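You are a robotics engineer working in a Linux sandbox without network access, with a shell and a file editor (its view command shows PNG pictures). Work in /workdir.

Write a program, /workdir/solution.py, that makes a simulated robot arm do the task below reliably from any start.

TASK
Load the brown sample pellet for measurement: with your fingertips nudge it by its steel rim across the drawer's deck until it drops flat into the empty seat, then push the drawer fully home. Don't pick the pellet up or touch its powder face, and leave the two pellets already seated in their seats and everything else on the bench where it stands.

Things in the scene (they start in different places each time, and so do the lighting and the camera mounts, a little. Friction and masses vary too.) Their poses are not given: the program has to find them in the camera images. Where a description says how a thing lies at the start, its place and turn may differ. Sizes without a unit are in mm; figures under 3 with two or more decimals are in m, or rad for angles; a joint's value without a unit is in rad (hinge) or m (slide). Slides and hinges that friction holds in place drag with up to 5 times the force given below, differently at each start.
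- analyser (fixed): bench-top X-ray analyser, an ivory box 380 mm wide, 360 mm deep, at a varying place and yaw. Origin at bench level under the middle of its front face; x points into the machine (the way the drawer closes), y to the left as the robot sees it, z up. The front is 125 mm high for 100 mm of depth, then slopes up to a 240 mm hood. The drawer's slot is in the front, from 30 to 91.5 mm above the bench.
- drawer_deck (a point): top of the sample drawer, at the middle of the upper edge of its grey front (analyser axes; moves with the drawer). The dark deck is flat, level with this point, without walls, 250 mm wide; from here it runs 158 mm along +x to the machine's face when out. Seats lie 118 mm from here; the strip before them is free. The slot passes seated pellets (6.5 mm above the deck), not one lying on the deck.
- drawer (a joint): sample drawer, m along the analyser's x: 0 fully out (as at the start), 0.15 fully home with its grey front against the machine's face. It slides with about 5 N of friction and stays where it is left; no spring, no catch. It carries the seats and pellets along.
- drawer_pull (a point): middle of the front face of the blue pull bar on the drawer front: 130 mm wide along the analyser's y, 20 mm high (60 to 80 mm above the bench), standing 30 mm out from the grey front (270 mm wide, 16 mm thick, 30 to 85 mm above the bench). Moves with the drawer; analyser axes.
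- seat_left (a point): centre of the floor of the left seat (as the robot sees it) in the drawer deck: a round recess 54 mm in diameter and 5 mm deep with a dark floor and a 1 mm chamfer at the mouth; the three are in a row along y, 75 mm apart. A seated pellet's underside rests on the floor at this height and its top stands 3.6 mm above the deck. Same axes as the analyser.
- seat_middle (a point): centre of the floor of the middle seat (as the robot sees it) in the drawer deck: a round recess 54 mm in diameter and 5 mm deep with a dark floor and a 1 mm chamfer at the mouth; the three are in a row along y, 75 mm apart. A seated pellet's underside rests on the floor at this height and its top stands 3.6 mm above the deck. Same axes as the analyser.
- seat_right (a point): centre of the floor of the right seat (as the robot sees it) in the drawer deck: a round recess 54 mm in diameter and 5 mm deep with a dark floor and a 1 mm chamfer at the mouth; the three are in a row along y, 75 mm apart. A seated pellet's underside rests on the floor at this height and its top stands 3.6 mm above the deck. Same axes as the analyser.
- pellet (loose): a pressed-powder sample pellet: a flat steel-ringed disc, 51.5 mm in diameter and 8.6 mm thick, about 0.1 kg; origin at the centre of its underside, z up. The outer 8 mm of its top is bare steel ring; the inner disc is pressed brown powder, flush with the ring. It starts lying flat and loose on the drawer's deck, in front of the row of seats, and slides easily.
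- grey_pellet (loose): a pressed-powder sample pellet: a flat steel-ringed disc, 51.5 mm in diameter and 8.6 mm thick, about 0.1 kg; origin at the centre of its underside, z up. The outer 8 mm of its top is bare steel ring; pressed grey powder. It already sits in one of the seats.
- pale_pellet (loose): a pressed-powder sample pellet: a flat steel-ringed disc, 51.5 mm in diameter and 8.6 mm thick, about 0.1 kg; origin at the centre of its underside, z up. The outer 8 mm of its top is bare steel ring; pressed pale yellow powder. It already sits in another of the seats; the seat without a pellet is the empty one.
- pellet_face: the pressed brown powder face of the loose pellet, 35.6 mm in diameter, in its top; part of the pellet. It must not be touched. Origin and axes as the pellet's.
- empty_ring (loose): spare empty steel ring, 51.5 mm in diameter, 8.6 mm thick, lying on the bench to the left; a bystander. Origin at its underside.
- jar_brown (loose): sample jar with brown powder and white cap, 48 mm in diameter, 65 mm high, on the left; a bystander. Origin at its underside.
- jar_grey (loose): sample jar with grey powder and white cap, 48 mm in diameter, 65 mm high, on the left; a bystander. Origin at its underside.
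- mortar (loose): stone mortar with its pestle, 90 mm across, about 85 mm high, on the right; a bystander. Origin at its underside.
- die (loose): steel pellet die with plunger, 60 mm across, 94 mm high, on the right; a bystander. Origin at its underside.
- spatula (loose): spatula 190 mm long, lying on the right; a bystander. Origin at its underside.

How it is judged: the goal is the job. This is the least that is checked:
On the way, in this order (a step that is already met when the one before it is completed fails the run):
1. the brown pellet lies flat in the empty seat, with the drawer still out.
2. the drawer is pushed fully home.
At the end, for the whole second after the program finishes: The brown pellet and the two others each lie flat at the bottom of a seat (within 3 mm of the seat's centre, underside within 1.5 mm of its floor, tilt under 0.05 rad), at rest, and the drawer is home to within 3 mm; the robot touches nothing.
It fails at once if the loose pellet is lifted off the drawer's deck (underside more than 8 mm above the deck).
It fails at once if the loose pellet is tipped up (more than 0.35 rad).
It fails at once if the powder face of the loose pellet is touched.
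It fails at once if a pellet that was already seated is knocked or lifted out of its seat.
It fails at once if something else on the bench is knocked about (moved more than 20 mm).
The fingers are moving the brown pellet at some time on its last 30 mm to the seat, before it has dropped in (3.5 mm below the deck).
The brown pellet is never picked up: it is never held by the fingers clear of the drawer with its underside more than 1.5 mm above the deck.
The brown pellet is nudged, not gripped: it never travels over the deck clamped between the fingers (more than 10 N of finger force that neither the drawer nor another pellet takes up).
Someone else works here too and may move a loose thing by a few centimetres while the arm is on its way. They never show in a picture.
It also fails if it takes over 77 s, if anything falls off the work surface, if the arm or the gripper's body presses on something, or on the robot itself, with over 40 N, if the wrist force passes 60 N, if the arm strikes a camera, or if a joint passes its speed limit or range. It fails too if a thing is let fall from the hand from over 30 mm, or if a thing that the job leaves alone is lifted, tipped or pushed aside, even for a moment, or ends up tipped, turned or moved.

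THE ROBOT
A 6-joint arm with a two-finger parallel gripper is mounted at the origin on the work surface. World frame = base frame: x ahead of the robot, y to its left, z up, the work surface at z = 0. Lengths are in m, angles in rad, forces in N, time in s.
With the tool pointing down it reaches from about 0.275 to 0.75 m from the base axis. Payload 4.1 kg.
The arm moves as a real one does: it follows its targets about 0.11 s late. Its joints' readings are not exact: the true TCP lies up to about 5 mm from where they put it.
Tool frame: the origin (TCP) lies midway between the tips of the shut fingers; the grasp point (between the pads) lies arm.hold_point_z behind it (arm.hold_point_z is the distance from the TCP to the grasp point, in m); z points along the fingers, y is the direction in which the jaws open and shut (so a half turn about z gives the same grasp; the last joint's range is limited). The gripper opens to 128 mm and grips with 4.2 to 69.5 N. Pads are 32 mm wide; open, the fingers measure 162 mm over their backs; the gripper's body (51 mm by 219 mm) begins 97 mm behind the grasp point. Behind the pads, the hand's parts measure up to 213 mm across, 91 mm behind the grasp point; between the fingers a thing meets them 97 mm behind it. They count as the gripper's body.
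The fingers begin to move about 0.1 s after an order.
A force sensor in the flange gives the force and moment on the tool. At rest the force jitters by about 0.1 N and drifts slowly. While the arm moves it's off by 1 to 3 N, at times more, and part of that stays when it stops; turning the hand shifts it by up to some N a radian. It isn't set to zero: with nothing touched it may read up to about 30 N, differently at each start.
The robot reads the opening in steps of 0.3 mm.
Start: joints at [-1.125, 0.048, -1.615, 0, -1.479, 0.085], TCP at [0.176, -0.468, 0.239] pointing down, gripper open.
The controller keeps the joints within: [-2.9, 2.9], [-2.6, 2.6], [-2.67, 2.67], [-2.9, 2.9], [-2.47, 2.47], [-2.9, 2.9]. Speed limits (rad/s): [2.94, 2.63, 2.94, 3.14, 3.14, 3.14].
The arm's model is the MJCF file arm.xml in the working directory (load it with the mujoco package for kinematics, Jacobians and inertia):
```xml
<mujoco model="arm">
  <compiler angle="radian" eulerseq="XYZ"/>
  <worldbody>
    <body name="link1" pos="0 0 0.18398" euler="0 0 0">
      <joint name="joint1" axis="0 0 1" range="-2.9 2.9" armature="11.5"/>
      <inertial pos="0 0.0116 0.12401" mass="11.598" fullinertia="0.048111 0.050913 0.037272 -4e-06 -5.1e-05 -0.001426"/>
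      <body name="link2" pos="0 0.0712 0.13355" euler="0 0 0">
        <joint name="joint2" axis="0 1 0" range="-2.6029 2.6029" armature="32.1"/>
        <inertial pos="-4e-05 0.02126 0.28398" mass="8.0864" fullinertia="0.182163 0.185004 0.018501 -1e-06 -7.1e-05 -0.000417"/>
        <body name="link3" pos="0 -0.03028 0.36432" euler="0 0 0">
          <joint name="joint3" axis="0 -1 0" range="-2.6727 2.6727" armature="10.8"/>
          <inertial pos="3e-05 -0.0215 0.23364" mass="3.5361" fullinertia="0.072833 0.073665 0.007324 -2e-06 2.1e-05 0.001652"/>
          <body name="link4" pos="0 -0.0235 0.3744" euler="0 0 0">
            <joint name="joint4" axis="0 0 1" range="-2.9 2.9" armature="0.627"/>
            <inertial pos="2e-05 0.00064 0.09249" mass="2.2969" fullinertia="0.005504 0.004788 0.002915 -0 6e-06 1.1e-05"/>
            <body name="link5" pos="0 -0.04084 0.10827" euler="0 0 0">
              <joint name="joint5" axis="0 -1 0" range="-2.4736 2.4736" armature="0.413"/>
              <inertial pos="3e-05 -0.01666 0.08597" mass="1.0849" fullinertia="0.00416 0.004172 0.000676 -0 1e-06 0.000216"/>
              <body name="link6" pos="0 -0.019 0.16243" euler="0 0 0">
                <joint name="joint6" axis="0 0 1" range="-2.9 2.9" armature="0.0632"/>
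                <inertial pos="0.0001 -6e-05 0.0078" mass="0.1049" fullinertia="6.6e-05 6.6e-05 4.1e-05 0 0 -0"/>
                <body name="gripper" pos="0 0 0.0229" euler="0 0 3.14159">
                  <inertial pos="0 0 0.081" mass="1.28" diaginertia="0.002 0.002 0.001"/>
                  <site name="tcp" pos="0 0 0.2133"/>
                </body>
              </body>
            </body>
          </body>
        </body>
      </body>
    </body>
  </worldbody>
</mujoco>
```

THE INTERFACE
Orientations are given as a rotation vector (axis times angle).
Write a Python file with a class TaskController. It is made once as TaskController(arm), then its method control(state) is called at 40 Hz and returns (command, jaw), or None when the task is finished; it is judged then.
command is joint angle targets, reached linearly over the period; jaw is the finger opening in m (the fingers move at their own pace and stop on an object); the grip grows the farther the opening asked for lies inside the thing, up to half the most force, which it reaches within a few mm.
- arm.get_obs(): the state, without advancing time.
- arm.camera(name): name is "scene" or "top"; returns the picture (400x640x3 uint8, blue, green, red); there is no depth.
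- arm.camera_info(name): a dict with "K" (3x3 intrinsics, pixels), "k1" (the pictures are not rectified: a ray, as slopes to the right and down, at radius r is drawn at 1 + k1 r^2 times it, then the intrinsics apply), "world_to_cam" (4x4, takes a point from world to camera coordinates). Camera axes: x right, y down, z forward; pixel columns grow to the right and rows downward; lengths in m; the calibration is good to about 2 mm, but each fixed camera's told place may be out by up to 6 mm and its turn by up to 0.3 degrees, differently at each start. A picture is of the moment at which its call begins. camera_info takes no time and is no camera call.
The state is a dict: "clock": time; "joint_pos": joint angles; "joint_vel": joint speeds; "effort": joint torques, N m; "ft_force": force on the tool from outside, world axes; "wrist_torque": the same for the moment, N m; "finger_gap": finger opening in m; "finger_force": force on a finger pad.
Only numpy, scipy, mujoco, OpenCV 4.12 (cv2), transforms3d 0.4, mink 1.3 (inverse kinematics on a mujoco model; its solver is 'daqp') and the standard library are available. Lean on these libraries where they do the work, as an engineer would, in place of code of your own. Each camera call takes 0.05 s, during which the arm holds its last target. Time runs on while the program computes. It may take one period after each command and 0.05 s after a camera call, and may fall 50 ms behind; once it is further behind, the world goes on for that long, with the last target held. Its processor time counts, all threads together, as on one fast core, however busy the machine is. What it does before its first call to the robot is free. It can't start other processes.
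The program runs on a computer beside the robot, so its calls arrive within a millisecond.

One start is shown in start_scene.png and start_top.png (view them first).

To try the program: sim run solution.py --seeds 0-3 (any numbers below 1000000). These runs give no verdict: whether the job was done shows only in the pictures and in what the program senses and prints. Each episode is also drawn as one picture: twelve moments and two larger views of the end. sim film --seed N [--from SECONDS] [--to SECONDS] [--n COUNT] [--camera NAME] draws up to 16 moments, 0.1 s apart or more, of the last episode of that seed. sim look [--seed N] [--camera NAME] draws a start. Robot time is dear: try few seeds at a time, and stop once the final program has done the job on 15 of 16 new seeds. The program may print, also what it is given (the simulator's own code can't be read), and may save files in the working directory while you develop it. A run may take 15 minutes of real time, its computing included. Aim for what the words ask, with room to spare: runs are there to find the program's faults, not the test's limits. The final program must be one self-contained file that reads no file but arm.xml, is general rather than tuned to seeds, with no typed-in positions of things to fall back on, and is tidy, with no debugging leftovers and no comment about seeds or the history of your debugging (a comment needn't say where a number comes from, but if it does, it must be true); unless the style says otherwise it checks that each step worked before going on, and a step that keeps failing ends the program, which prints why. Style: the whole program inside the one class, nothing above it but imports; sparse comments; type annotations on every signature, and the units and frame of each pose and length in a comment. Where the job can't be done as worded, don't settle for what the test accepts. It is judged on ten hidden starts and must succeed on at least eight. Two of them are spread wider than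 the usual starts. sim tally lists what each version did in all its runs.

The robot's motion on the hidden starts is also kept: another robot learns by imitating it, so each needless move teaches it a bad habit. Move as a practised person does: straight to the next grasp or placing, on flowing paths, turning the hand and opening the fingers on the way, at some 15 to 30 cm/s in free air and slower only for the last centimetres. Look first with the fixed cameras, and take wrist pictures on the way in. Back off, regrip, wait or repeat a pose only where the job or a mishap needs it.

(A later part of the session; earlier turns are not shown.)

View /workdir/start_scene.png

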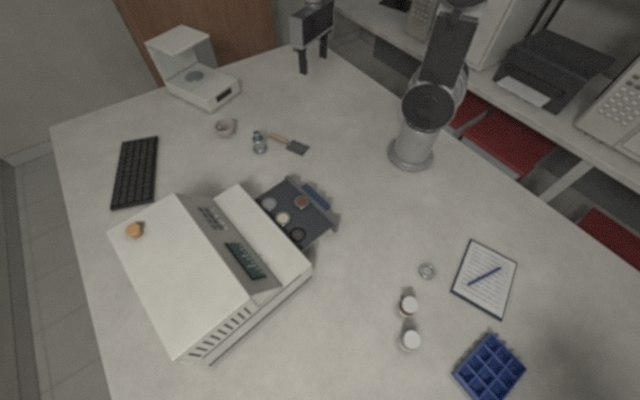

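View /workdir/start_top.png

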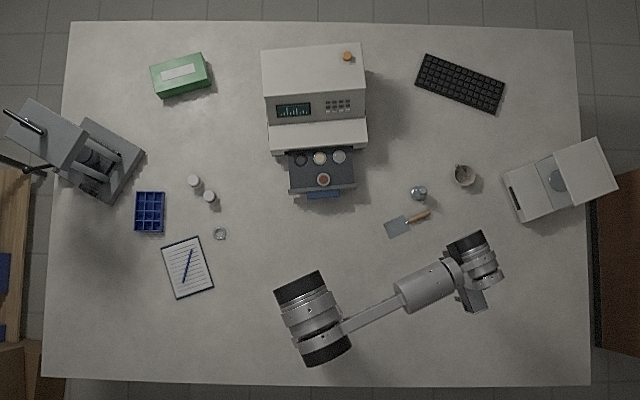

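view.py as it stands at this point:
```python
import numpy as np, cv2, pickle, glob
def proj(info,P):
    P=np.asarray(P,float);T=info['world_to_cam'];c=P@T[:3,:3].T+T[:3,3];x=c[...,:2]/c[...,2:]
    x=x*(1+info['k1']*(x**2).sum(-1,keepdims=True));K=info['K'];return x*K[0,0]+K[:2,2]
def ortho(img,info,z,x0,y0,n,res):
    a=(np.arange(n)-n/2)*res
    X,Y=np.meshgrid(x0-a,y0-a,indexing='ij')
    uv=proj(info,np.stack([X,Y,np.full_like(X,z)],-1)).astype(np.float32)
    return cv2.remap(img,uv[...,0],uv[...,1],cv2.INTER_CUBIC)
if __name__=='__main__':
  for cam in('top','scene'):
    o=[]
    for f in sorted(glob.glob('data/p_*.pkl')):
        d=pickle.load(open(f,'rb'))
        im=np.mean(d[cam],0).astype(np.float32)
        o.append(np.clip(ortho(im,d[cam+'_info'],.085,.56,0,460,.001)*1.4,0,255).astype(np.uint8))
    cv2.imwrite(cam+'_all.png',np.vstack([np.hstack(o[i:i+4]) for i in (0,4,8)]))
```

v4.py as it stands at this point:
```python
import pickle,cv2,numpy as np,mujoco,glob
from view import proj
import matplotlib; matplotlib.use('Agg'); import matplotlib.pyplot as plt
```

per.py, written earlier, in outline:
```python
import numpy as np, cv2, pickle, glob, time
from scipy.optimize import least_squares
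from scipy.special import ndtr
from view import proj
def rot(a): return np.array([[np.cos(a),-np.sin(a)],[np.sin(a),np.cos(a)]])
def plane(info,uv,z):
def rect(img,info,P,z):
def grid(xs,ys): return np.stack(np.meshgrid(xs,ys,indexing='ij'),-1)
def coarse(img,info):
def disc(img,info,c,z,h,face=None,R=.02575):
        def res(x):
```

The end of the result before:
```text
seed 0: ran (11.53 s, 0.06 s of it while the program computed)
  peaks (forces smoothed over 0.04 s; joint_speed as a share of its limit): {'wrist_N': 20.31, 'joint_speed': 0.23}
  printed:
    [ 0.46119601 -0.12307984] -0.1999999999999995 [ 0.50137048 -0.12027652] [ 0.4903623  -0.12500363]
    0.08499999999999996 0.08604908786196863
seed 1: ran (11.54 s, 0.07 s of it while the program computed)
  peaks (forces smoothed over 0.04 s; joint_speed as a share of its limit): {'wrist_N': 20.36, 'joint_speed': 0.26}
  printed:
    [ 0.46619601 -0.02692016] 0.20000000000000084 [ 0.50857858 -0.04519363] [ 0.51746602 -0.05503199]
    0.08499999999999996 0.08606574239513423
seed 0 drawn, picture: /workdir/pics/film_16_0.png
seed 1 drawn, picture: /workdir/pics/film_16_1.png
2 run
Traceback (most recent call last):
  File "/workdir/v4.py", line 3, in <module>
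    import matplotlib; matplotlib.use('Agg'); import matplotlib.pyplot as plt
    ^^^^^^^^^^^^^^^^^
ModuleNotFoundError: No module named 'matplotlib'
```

```bash
cd /workdir; cat > v4.py <<'E'
import pickle,cv2,numpy as np,mujoco,glob
from view import proj
np.set_printoptions(precision=2,suppress=True,linewidth=200)
m=mujoco.MjModel.from_xml_path('arm.xml');d=mujoco.MjData(m)
def fk(q):
    d.qpos[:]=q;mujoco.mj_kinematics(m,d);return d.site_xpos[0].copy(),d.site_xmat[0].reshape(3,3).copy()
if __name__=='__main__':
  rows=[]
  for f in sorted(glob.glob('data/e2_*')):
    p,si,ti,l=pickle.load(open(f,'rb'));o=[]
    for st,im,tp in p[1:]:
        t,R=fk(st['joint_pos']);g=st['finger_gap']/2
        u=proj(si,t).astype(int)-[40,40]
        c=cv2.resize(im[u[1]:u[1]+80,u[0]:u[0]+80],None,fx=6,fy=6,interpolation=cv2.INTER_CUBIC);c=(255*(c/255.)**.6).astype(np.uint8)
        o.append(c)
    rows+=[np.hstack(o[:4]),np.hstack(o[4:])]
  cv2.imwrite('z.png',np.vstack(rows))
  for i,(st,q) in enumerate(l):
    if 54<i<85 or 125<i<300 and (i%3==0 or 170<i<215): print(i,'%.3f'%st['clock'],fk(q)[0]*1e3,fk(st['joint_pos'])[0]*1e3,st['joint_vel'][0].round(3),st['ft_force'],st['finger_force'])
E
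python v4.py
```

View /workdir/z.png

```text
55 1.542 [ 297.9  -295.61  188.46] [ 280.15 -319.95  196.15] 0.696 [ 1.8  -4.36 -1.88] 0.0
56 1.567 [ 302.34 -289.32  186.63] [ 284.45 -313.82  194.39] 0.708 [ 1.34 -3.55 -3.44] 0.0
57 1.592 [ 306.81 -282.99  184.79] [ 288.79 -307.64  192.63] 0.719 [ 0.4  -1.75 -4.18] 0.0
58 1.617 [ 311.28 -276.64  182.95] [ 293.15 -301.42  190.85] 0.728 [ 0.26 -1.46 -4.36] 0.0
59 1.642 [ 315.77 -270.28  181.1 ] [ 297.56 -295.14  189.06] 0.734 [ 0.06 -1.18 -3.4 ] 0.0
60 1.667 [ 320.26 -263.91  179.25] [ 301.99 -288.83  187.25] 0.742 [-0.33 -2.13 -2.79] 0.0
61 1.792 [ 324.75 -257.54  177.4 ] [ 319.07 -262.36  179.5 ] 0.284 [ 2.15  0.75 -2.77] 0.0
62 1.817 [ 329.24 -251.18  175.55] [ 320.14 -260.32  178.83] 0.183 [ 1.82 -1.85 -2.54] 0.0
63 1.842 [ 333.72 -244.83  173.7 ] [ 321.35 -258.92  178.43] 0.198 [ 0.57 -3.92 -1.16] 0.0
64 1.867 [ 338.18 -238.5   171.86] [ 323.32 -257.27  178.05] 0.293 [-0.06 -5.1   0.67] 0.0
65 1.892 [ 342.62 -232.2   170.03] [ 326.17 -254.83  177.51] 0.419 [-0.03 -6.28 -0.33] 0.0
66 1.917 [ 347.04 -225.94  168.21] [ 329.73 -251.32  176.68] 0.537 [ 1.03 -5.84 -0.34] 0.0
67 1.942 [ 351.42 -219.72  166.4 ] [ 333.79 -246.7   175.52] 0.632 [ 3.92 -3.16 -2.39] 0.0
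68 1.967 [ 355.78 -213.54  164.61] [ 338.08 -241.22  174.04] 0.698 [ 1.62 -2.39 -1.16] 0.0
69 1.992 [ 360.09 -207.43  162.83] [ 342.45 -235.13  172.34] 0.736 [ 1.5  -3.71 -2.12] 0.0
70 2.017 [ 364.36 -201.37  161.07] [ 346.82 -228.68  170.46] 0.757 [ 1.46 -3.59 -3.35] 0.0
71 2.042 [ 368.58 -195.39  159.33] [ 351.12 -222.07  168.48] 0.759 [ 0.89 -2.71 -1.86] 0.0
72 2.067 [ 372.75 -189.47  157.62] [ 355.39 -215.45  166.49] 0.752 [ 1.79 -2.63 -2.77] 0.0
73 2.092 [ 376.86 -183.64  155.92] [ 359.61 -208.9   164.51] 0.739 [ 3.47 -2.57 -3.32] 0.0
74 2.117 [ 380.91 -177.9   154.25] [ 363.8  -202.48  162.56] 0.723 [ 1.32 -1.99 -3.5 ] 0.0
75 2.142 [ 384.89 -172.26  152.61] [ 367.97 -196.2   160.7 ] 0.705 [ 2.33  0.39 -3.41] 0.0
76 2.267 [ 388.81 -166.71  151.  ] [ 383.47 -171.83  152.78] 0.236 [ 4.87  0.11 -2.54] 0.0
77 2.292 [ 392.64 -161.26  149.42] [ 384.3  -170.1   151.91] 0.146 [ 3.34 -0.85 -2.35] 0.0
78 2.317 [ 396.4  -155.93  147.87] [ 385.18 -168.83  151.27] 0.153 [ 1.7  -2.84 -2.32] 0.0
79 2.342 [ 400.08 -150.71  146.35] [ 386.67 -167.26  150.74] 0.227 [ 0.75 -3.28 -2.2 ] 0.0
80 2.367 [ 403.68 -145.62  144.87] [ 388.93 -164.96  150.17] 0.323 [ 1.48 -4.05 -1.9 ] 0.0
81 2.392 [ 407.18 -140.65  143.43] [ 391.84 -161.79  149.51] 0.411 [ 2.15 -3.51 -0.87] 0.0
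82 2.417 [ 410.59 -135.81  142.02] [ 395.18 -157.85  148.69] 0.479 [ 1.51 -5.3  -0.75] 0.0
83 2.442 [ 413.91 -131.1   140.65] [ 398.77 -153.33  147.71] 0.521 [ 0.93 -3.87 -2.01] 0.0
84 2.467 [ 417.13 -126.54  139.32] [ 402.43 -148.44  146.56] 0.54 [ 2.14 -3.67 -2.25] 0.0
126 3.717 [464.02 -60.05 120.  ] [464.05 -60.34 120.44] 0.002 [ 2.01 -0.95 -2.79] 0.0
129 3.792 [464.02 -60.05 120.  ] [464.01 -60.26 120.31] 0.002 [ 2.18 -0.38 -3.05] 0.0
132 3.867 [464.02 -60.05 120.  ] [463.95 -60.17 120.14] 0.002 [ 1.81 -0.43 -3.27] 0.0
135 3.942 [464.02 -60.05 117.  ] [464.12 -60.12 119.98] 0.0 [ 1.47 -0.78 -3.07] 0.0
138 4.017 [464.02 -60.05 114.  ] [465.26 -60.18 119.03] 0.001 [ 1.46 -0.73 -2.42] 0.0
141 4.092 [464.02 -60.05 111.  ] [465.4  -60.15 116.29] 0.001 [ 2.19 -0.7  -3.05] 0.0
144 4.167 [464.02 -60.05 108.  ] [464.52 -60.11 112.43] 0.0 [ 1.52 -0.91 -2.39] 0.0
147 4.242 [464.02 -60.05 105.  ] [463.72 -60.07 108.59] -0.001 [ 1.95 -1.13 -2.78] 0.0
150 4.317 [464.02 -60.05 102.  ] [463.49 -60.06 105.32] -0.0 [ 2.28 -1.18 -2.58] 0.0
153 4.392 [464.02 -60.05  99.  ] [463.7  -60.07 102.51] -0.001 [ 1.35 -1.19 -1.99] 0.0
156 4.467 [464.02 -60.05  96.75] [463.98 -60.08  99.83] -0.001 [ 1.85 -1.28 -2.62] 0.0
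159 4.542 [464.02 -60.05  96.  ] [463.85 -60.08  97.25] -0.0 [ 2.26 -1.14 -2.55] 0.0
162 4.617 [464.02 -60.05  95.25] [463.42 -60.06  95.66] -0.001 [ 1.7  -1.26 -2.26] 0.0
165 4.692 [464.02 -60.05  94.5 ] [463.68 -60.07  95.11] -0.0 [ 1.77 -1.48 -2.46] 0.0
168 4.767 [464.02 -60.05  93.75] [464.2  -60.09  94.91] -0.0 [ 1.87 -0.62 -2.08] 0.0
171 4.842 [464.02 -60.05  93.  ] [464.47 -60.1   94.5 ] 0.0 [ 2.21 -0.96 -1.82] 0.0
172 4.867 [464.02 -60.05  92.75] [464.48 -60.1   94.28] -0.0 [ 2.38 -1.14 -1.8 ] 0.0
173 4.892 [464.02 -60.05  92.5 ] [464.46 -60.1   94.02] 0.0 [ 2.08 -1.09 -1.77] 0.0
174 4.917 [464.02 -60.05  92.25] [464.42 -60.1   93.74] -0.0 [ 1.81 -1.18 -2.29] 0.0
175 4.942 [464.02 -60.05  92.  ] [464.36 -60.1   93.43] -0.0 [ 2.27 -1.27 -1.94] 0.0
176 4.967 [464.02 -60.05  91.75] [464.28 -60.09  93.1 ] 0.0 [ 1.78 -2.   -2.28] 0.0
177 4.992 [464.02 -60.05  91.5 ] [464.21 -60.09  92.78] 0.001 [ 1.66 -1.87 -1.92] 0.0
178 5.017 [464.02 -60.05  91.25] [464.15 -60.09  92.45] -0.0 [ 1.92 -1.59 -1.71] 0.0
179 5.042 [464.02 -60.05  91.  ] [464.09 -60.09  92.13] 0.002 [ 1.7  -0.95 -1.78] 0.0
180 5.067 [464.02 -60.05  90.75] [464.05 -60.08  91.82] -0.001 [ 1.66 -1.47 -2.09] 0.0
181 5.092 [464.02 -60.05  90.5 ] [464.02 -60.08  91.52] 0.001 [ 1.66 -1.06 -1.85] 0.0
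182 5.117 [464.02 -60.05  90.25] [463.99 -60.08  91.23] -0.0 [ 2.1  -0.95 -1.74] 0.0
183 5.142 [464.02 -60.05  90.  ] [463.98 -60.09  90.96] 0.0 [ 2.42 -1.06 -1.52] 0.0
184 5.167 [464.02 -60.05  89.75] [463.98 -60.08  90.7 ] 0.001 [ 1.9  -0.75 -1.71] 0.0
185 5.192 [464.02 -60.05  89.5 ] [463.99 -60.08  90.45] 0.0 [ 1.96 -0.94 -1.27] 0.0
186 5.217 [464.02 -60.05  89.25] [464.   -60.08  90.2 ] -0.001 [ 2.12 -0.43 -1.79] 0.0
187 5.242 [464.02 -60.05  89.  ] [464.01 -60.08  89.96] -0.001 [ 1.87 -0.23 -2.15] 0.0
188 5.267 [464.02 -60.05  88.75] [464.01 -60.08  89.72] -0.0 [ 2.01 -0.31 -2.2 ] 0.0
189 5.292 [464.02 -60.05  88.5 ] [464.03 -60.08  89.48] 0.002 [ 1.62 -0.92 -2.02] 0.0
190 5.317 [464.02 -60.05  88.25] [464.04 -60.08  89.25] 0.001 [ 1.86 -0.7  -1.46] 0.0
191 5.342 [464.02 -60.05  88.  ] [464.04 -60.09  89.  ] 0.0 [ 1.77 -0.9  -1.97] 0.0
192 5.367 [464.02 -60.05  87.75] [464.04 -60.08  88.76] -0.001 [ 1.89 -0.86 -1.7 ] 0.0
193 5.392 [464.02 -60.05  87.5 ] [464.05 -60.08  88.52] 0.0 [ 1.67 -0.97 -2.22] 0.0
194 5.417 [464.02 -60.05  87.25] [464.05 -60.08  88.28] -0.001 [ 2.09 -1.19 -2.13] 0.0
195 5.442 [464.02 -60.05  87.  ] [464.04 -60.09  88.03] 0.001 [ 1.98 -1.33 -1.67] 0.0
196 5.467 [464.02 -60.05  86.75] [464.04 -60.09  87.78] -0.0 [ 1.59 -1.19 -1.81] 0.0
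197 5.492 [464.02 -60.05  86.5 ] [464.04 -60.08  87.52] 0.001 [ 2.05 -1.2  -2.19] 0.0
198 5.517 [464.02 -60.05  86.25] [464.04 -60.08  87.27] 0.0 [ 1.92 -1.25 -1.59] 0.0
199 5.542 [464.02 -60.05  86.  ] [464.03 -60.08  87.01] 0.0 [ 2.54 -0.98 -1.73] 0.0
200 5.567 [464.02 -60.05  85.75] [464.03 -60.08  86.76] -0.001 [ 2.58 -0.77 -1.66] 0.0
201 5.592 [464.02 -60.05  85.5 ] [464.02 -60.08  86.5 ] -0.001 [ 1.81 -0.85 -2.21] 0.0
202 5.617 [464.02 -60.05  85.25] [464.02 -60.08  86.25] -0.001 [ 1.32 -0.86 -2.17] 0.0
203 5.642 [464.02 -60.05  85.  ] [464.03 -60.09  86.07] 0.001 [-0.75 -0.07  8.46] 5.684316729802958
204 5.667 [464.02 -60.05  85.06] [464.03 -60.1   86.01] 0.001 [-2.03  0.51 18.08] 10.232034446380567
205 5.692 [464.02 -60.05  85.37] [464.03 -60.11  85.99] 0.002 [-2.83  1.35 20.55] 11.386353734703647
206 5.717 [464.02 -60.05  85.98] [464.04 -60.11  86.  ] 0.002 [-3.67  1.05 19.44] 10.807671393249692
207 5.742 [464.02 -60.05  86.78] [464.04 -60.11  86.  ] 0.002 [-4.36  0.72 18.07] 10.077307908068178
208 5.767 [464.02 -60.05  87.58] [464.03 -60.11  86.02] 0.001 [-3.86  0.27 15.71] 8.958991487415915
209 5.792 [464.02 -60.05  88.2 ] [464.03 -60.1   86.07] 0.001 [-1.28 -0.69  9.03] 5.653530515846796
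210 5.817 [464.02 -60.05  88.51] [464.02 -60.1   86.14] 0.001 [ 1.02 -1.32 -0.42] 0.9939403788303025
211 5.842 [464.02 -60.05  88.57] [463.98 -60.09  86.28] -0.0 [ 1.85 -1.37 -2.29] 0.0
212 5.867 [464.02 -60.05  88.57] [463.85 -60.08  86.5 ] 0.001 [ 1.9  -1.26 -2.18] 0.0
213 5.892 [464.02 -60.05  88.57] [463.67 -60.07  86.74] -0.001 [ 1.07 -0.96 -2.8 ] 0.0
214 5.917 [464.02 -60.05  88.57] [463.55 -60.07  87.  ] 0.0 [ 0.98 -0.89 -2.44] 0.0
216 5.967 [464.02 -60.05  88.57] [463.61 -60.08  87.51] 0.0 [ 0.62 -0.82 -2.38] 0.0
219 6.042 [464.02 -60.05  88.57] [463.86 -60.08  88.03] 0.002 [ 1.59 -1.35 -2.17] 0.0
222 6.117 [464.02 -60.05  88.57] [463.93 -60.09  88.23] -0.001 [ 1.6  -0.93 -2.43] 0.0
225 6.292 [464.12 -60.03  88.57] [463.89 -60.08  88.3 ] -0.0 [ 1.36 -0.79 -2.56] 0.0
228 6.367 [465.24 -59.8   88.57] [463.96 -60.09  88.39] -0.002 [ 1.  -1.2 -3. ] 0.0
231 6.442 [467.75 -59.29  88.57] [464.68 -60.07  88.84] 0.004 [ 1.48 -0.68 -2.59] 0.0
234 6.517 [470.99 -58.63  88.57] [466.76 -59.76  89.39] 0.016 [ 1.46 -1.72 -2.43] 0.0
237 6.592 [473.86 -58.05  88.57] [470.15 -59.15  89.64] 0.024 [ 1.67 -1.26 -2.58] 0.0
240 6.667 [475.47 -57.73  88.57] [473.67 -58.41  89.31] 0.02 [ 0.36 -1.7  -0.73] 0.31223373720422387
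243 6.742 [475.78 -57.66  88.57] [475.89 -57.87  88.51] 0.011 [ 1.94 -1.88 -1.82] 0.11063602461945266
246 6.817 [475.78 -57.66  88.57] [476.24 -57.65  87.73] 0.003 [ 2.2  -0.87 -3.02] 0.04433527356013656
249 6.892 [475.78 -57.66  88.57] [475.83 -57.6   87.62] 0.001 [ 1.81 -1.14 -2.76] 0.0
252 6.967 [475.78 -57.66  88.57] [475.59 -57.59  88.02] -0.0 [ 2.15 -0.72 -1.95] 0.0
255 7.042 [475.78 -57.66  88.57] [475.68 -57.59  88.59] 0.001 [ 2.5  -0.98 -2.64] 0.0
258 7.217 [476.09 -57.6   88.57] [475.86 -57.6   88.96] 0.001 [ 2.04 -1.1  -2.34] 0.0
261 7.292 [477.7  -57.27  88.57] [475.87 -57.6   88.95] -0.001 [ 1.84 -1.76 -2.41] 0.0
264 7.367 [480.56 -56.69  88.57] [476.51 -57.5   89.01] 0.009 [ 0.83 -1.97 -2.  ] 0.08222210584790446
267 7.442 [483.81 -56.04  88.57] [478.89 -57.07  89.19] 0.019 [ 0.42 -0.93 -2.52] 0.09022103156894445
270 7.517 [486.32 -55.53  88.57] [482.65 -56.4   89.23] 0.023 [ 1.   -1.26 -1.72] 0.07889861160947476
273 7.592 [487.44 -55.3   88.57] [486.16 -55.75  88.86] 0.018 [ 1.87 -1.26 -2.52] 0.10275806002027821
276 7.667 [487.54 -55.28  88.57] [487.97 -55.34  88.16] 0.006 [ 2.41 -2.12 -2.35] 0.10303205095624435
279 7.742 [487.54 -55.28  88.57] [487.91 -55.22  87.61] -0.0 [ 2.24 -1.45 -1.9 ] 2.454696073073137e-06
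282 7.817 [487.54 -55.28  88.57] [487.48 -55.21  87.71] -0.001 [ 1.93 -1.24 -1.48] 0.0
285 7.892 [487.54 -55.28  88.57] [487.31 -55.21  88.19] 0.0 [ 2.21 -1.43 -2.51] 0.0
288 8.067 [487.55 -55.28  88.57] [487.56 -55.21  88.93] -0.001 [ 2.44 -1.38 -2.21] 0.0
291 8.142 [488.22 -55.14  88.57] [487.57 -55.21  88.93] 0.0 [ 2.48 -1.54 -1.98] 0.0
294 8.217 [490.31 -54.72  88.57] [487.66 -55.21  88.94] 0.002 [ 2.12 -1.22 -2.65] 0.0
297 8.292 [493.42 -54.09  88.57] [488.81 -55.    89.07] 0.012 [ 0.55 -1.51 -1.67] 0.09824584525631508
```

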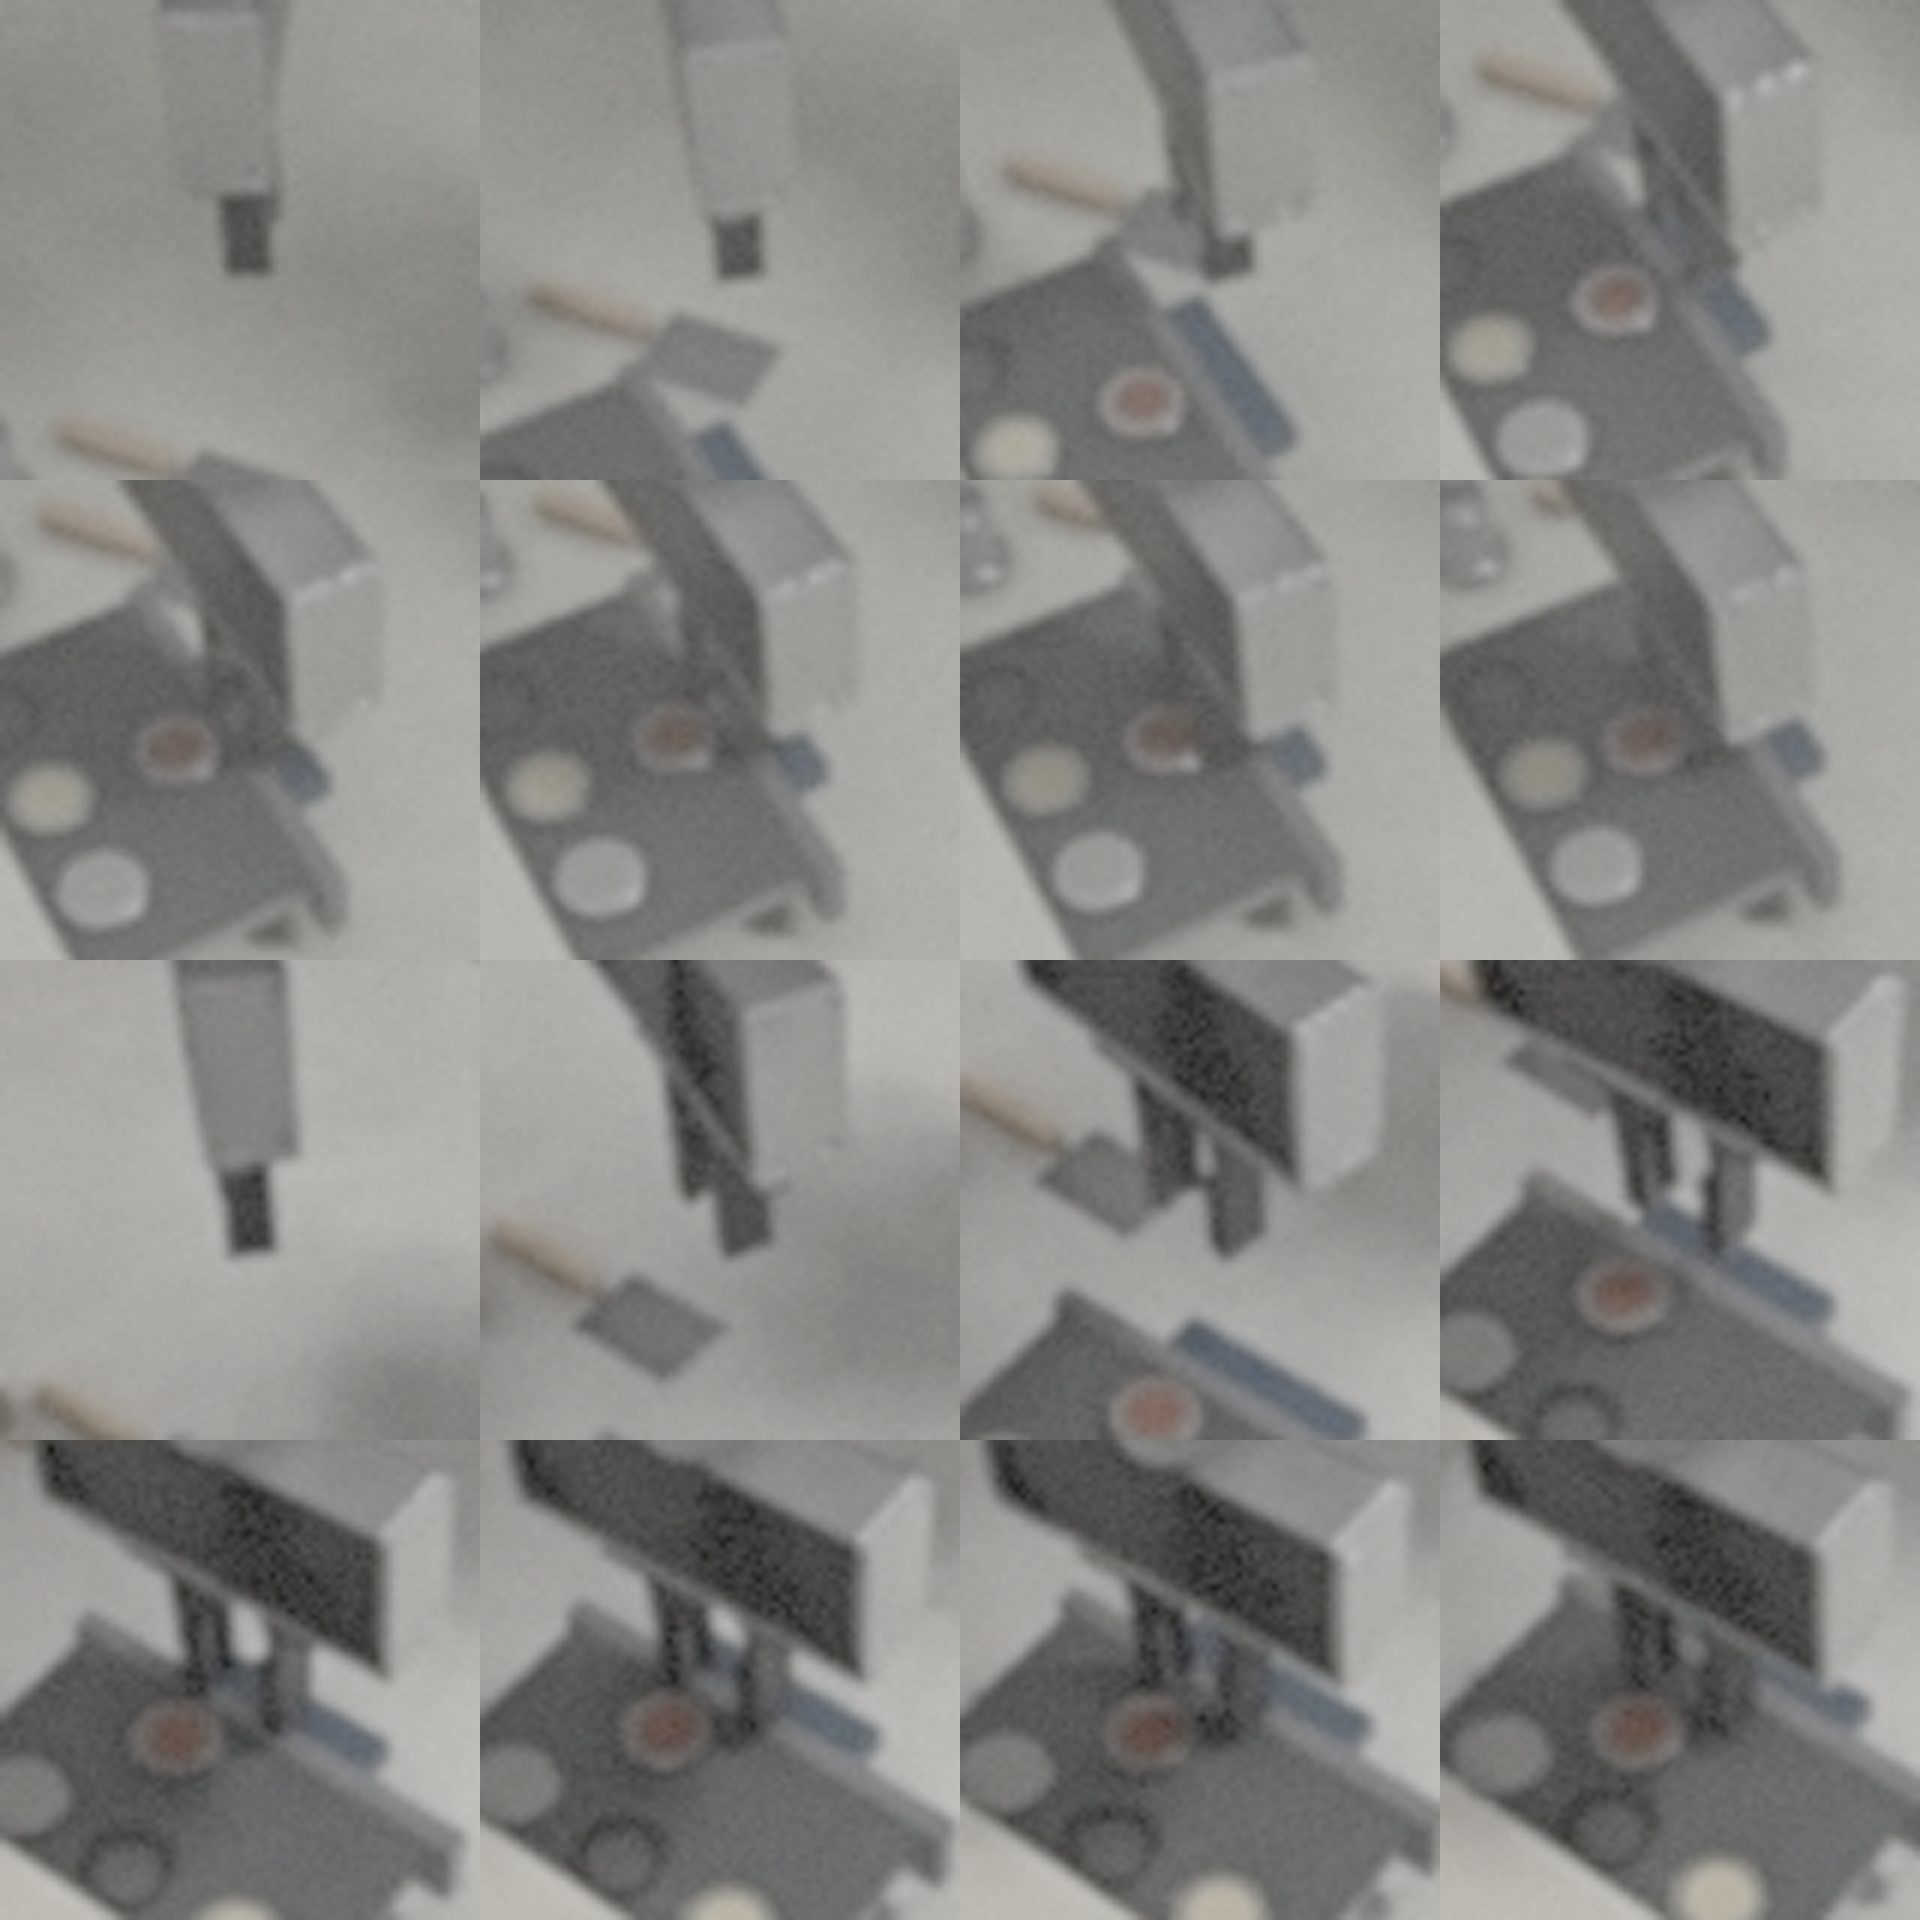

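```bash
cd /workdir; cat > v5.py <<'E'
from per import *
from v4 import fk
for f in sorted(glob.glob('data/e2_*')):
    p,si,ti,l=pickle.load(open(f,'rb'))
    print([round(s['finger_gap']*1e3) for s,q in l[:60:3]])
    c=np.array([.5,-.08])
    for st,im,tp in p:
        a=red(im.astype(np.float32),si,c,.08);a=red(im.astype(np.float32),si,a[0]);t,R=fk(st['joint_pos']);print('%.2f'%st['clock'],t*1e3,a[0]*1e3,a[1:],(a[0]-t[:2])@R[:2,:2]*1e3)
def disc2(img,info,c,z,face,mode):
    T=info['world_to_cam'];eye=-T[:3,:3].T@T[:3,3];R=.02575
    for it in range(2):
        u=np.round(proj(info,[*c,z]));uv=grid(u[0]+np.arange(-14,15),u[1]+np.arange(-14,15)).reshape(-1,2)
        P=plane(info,uv,z);k=np.linalg.norm(P-c,axis=1)<.034
        q=P+(eye[:2]-P)*(.125-z)/(eye[2]-z);k&=(q-face[0])@face[1]<-.008
        uv=uv[k];P=P[k];I=img[uv[:,1].astype(int),uv[:,0].astype(int)]
        if mode=='r': I=I[:,2:]-I[:,1:2]
        if mode=='y': I=I[:,2:]-I[:,:1]
        def res(x):
            d=P-x[:2]*1e-3;r=np.hypot(*d.T);s=x[2]*1e-3
            A=np.column_stack([np.ones(len(r)),ndtr((R-r)/s),ndtr((.0178-r)/s)])
            return (A@np.linalg.solve(A.T@A+1e-2*np.eye(3),A.T@I)-I).ravel()
        s=least_squares(res,[*(c*1e3),2.5],loss='soft_l1',f_scale=4,xtol=1e-4,ftol=1e-3,max_nfev=12);c=s.x[:2]*1e-3
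    return c
np.set_printoptions(precision=1,suppress=True,linewidth=200);A=[]
for f in sorted(glob.glob('data/p_*.pkl')):
    d=pickle.load(open(f,'rb'));s,o,a=coarse(d['top'][0].astype(np.float32),d['top_info']);R=rot(a);out=[]
    for cam in('top','scene'):
        info=d[cam+'_info'];im=d[cam][0].astype(np.float32)
        p,b,rr=red(im,info,o+R@[.05,0],.13);p,b,rr=red(im,info,p)
        if cam=='top':p0=p
        off=p-p0;S=[o+off+R@[.118,y] for y in(.075,0,-.075)]
        L=np.array([rect(im,info,s+grid(*[np.arange(-.01,.011,.002)]*2),Z).mean((0,1)) for s in S]);e,g,pa=np.argsort(L[:,2])
        face=(o+off+R@[.158,0],R[:,0])
        out.append([disc2(im,info,p,.0936,face,'r'),p,disc2(im,info,p,.0936,face,'a'),disc2(im,info,S[pa],.0886,face,'y'),disc2(im,info,S[pa],.0886,face,'a'),disc2(im,info,S[g],.0886,face,'a')])
    t,s=np.array(out)*1e3;D=s-t;A.append((D-D[0]).ravel());print(D[0],A[-1][2:],t[3]-t[4],t[0]-t[2], np.linalg.norm(t[4]-t[5]).round(1))
print(np.mean(A,0),np.std(A,0))
E
OMP_NUM_THREADS=1 python v5.py
```

```text
[129, 129, 124, 111, 95, 79, 63, 48, 38, 37, 36, 36, 36, 36, 36, 36, 36, 36, 36, 36]
0.00 [ 176.5  -467.77  238.5 ] [ 490.3  -125.01] (np.float32(16.026995), np.float32(17.90327)) [-209.92 -414.59]
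1.66 [ 294.61 -311.83  187.11] [ 490.49 -124.95] (np.float32(15.823822), np.float32(17.731989)) [  11.45 -270.49]
2.13 [ 356.61 -231.51  160.61] [ 490.35 -124.91] (np.float32(15.751705), np.float32(17.743576)) [  60.39 -160.  ]
2.61 [ 407.66 -164.57  137.63] [ 490.35 -124.93] (np.float32(15.738636), np.float32(17.617893)) [ 64.25 -65.43]
3.58 [ 446.89 -113.01  120.39] [ 491.37 -124.66] (np.float32(12.776121), np.float32(17.753267)) [45.91  2.55]
6.13 [ 446.78 -112.75   88.26] [ 490.53 -124.56] (np.float32(9.717824), np.float32(17.79846)) [45.23  2.9 ]
7.03 [ 458.5  -115.06   88.59] [ 490.74 -125.44] (np.float32(8.79459), np.float32(17.659374)) [33.66  3.77]
7.93 [ 470.22 -117.47   88.57] [ 497.05 -123.43] (np.float32(8.424339), np.float32(17.80076)) [27.48  0.51]
8.83 [ 481.98 -119.8    88.55] [ 509.37 -124.85] (np.float32(8.70617), np.float32(17.877243)) [27.84 -0.49]
[129, 129, 124, 111, 95, 79, 63, 48, 38, 37, 36, 36, 36, 36, 36, 36, 36, 36, 36, 36]
0.00 [ 176.5  -467.77  238.5 ] [517.47 -55.04] (np.float32(21.556765), np.float32(17.62222)) [-265.79 -464.71]
1.67 [ 301.99 -288.83  187.25] [517.47 -55.06] (np.float32(20.654512), np.float32(17.685806)) [  48.15 -314.27]
2.14 [ 367.97 -196.2   160.7 ] [517.48 -55.09] (np.float32(21.156387), np.float32(17.67525)) [ 106.42 -175.9 ]
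2.62 [ 422.49 -119.24  137.86] [517.47 -55.01] (np.float32(21.500307), np.float32(17.707045)) [ 94.75 -64.58]
3.59 [464.07 -60.34 120.47] [518.28 -54.11] (np.float32(15.859594), np.float32(17.52595)) [54.38  4.62]
6.14 [463.93 -60.09  88.26] [517.63 -55.18] (np.float32(14.723752), np.float32(17.60969)) [53.6   5.88]
7.04 [475.68 -57.59  88.59] [519.94 -54.57] (np.float32(14.196592), np.float32(17.680223)) [43.98  5.84]
7.94 [487.4  -55.21  88.57] [531.43 -49.79] (np.float32(13.536461), np.float32(17.936298)) [44.22  3.44]
8.84 [499.14 -52.83  88.55] [541.43 -44.87] (np.float32(14.939942), np.float32(17.584791)) [43.03  0.61]
[  8.7 -10. ] [-0.  -0.1 -1.3  0.6 -0.  -0.8 -0.7 -0.5 -1.4  1. ] [-0.2  0.2] [-0.2  0.2] 149.7
[-11.   -4.6] [-0.  -0.   0.1  0.7  0.5 -0.4  0.2  1.1  0.3  0.9] [0.1 0.1] [-0.   0.1] 75.0
[0.2 8. ] [-0.  -0.1  1.   0.7  0.4 -0.4  0.4 -0.1  0.4  0.5] [ 0.5 -0. ] [0.2 0.2] 75.2
[-9.7  6.6] [ 0.  -0.1 -0.6  0.5 -0.5 -0.2 -1.8  0.3 -1.6  1. ] [ 0.1 -0.1] [-0.1  0.3] 75.1
[ 1.9 -1.7] [-0.  -0.  -0.  -0.4  1.3 -0.   0.1  0.1  0.  -0.5] [-0.4 -0. ] [-0.1  0.3] 74.8
[1.9 1.7] [-0.  -0.  -0.3  0.5  1.2  0.4  1.   0.1  0.1  1.3] [ 0.4 -0.1] [-0.1  0.3] 150.2
[4.7 5.7] [ 0.1 -0.  -0.5  0.3 -0.3 -0.2 -0.8  0.  -0.4  0.3] [0.5 0.1] [-0.3 -0. ] 75.3
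[-10.5   2.4] [ 0.   0.1  0.1 -0.1  0.5  0.6 -0.3  1.3 -0.9  0.3] [0.2 0.2] [-0.2  0.1] 74.8
[-4.2  3.3] [-0.1  0.  -0.4 -0.3 -1.2 -0.3 -1.3 -0.4 -1.7  0. ] [1.1 0.1] [-0.5 -0.3] 150.2
[4.5 2. ] [-0.1 -0.  -1.4  0.1 -0.4  0.1 -1.5 -0.1 -1.4 -0.5] [0.2 0. ] [-0.5  0.1] 75.3
[ 6.8 -1.6] [ 0.  -0.  -1.2  0.1  0.2  0.6 -0.9  0.7 -0.6  1.1] [0.1 0.1] [-0.3 -0.2] 74.9
[2.5 1.6] [-0.  -0.  -1.8  0.5  0.4  0.2 -0.   0.7 -0.1  1.1] [ 0.1 -0.3] [-0.2  0.3] 75.3
[ 0.   0.  -0.  -0.  -0.5  0.3  0.2 -0.  -0.5  0.3 -0.6  0.5] [0.  0.  0.  0.  0.8 0.4 0.7 0.4 0.8 0.6 0.7 0.6]
```

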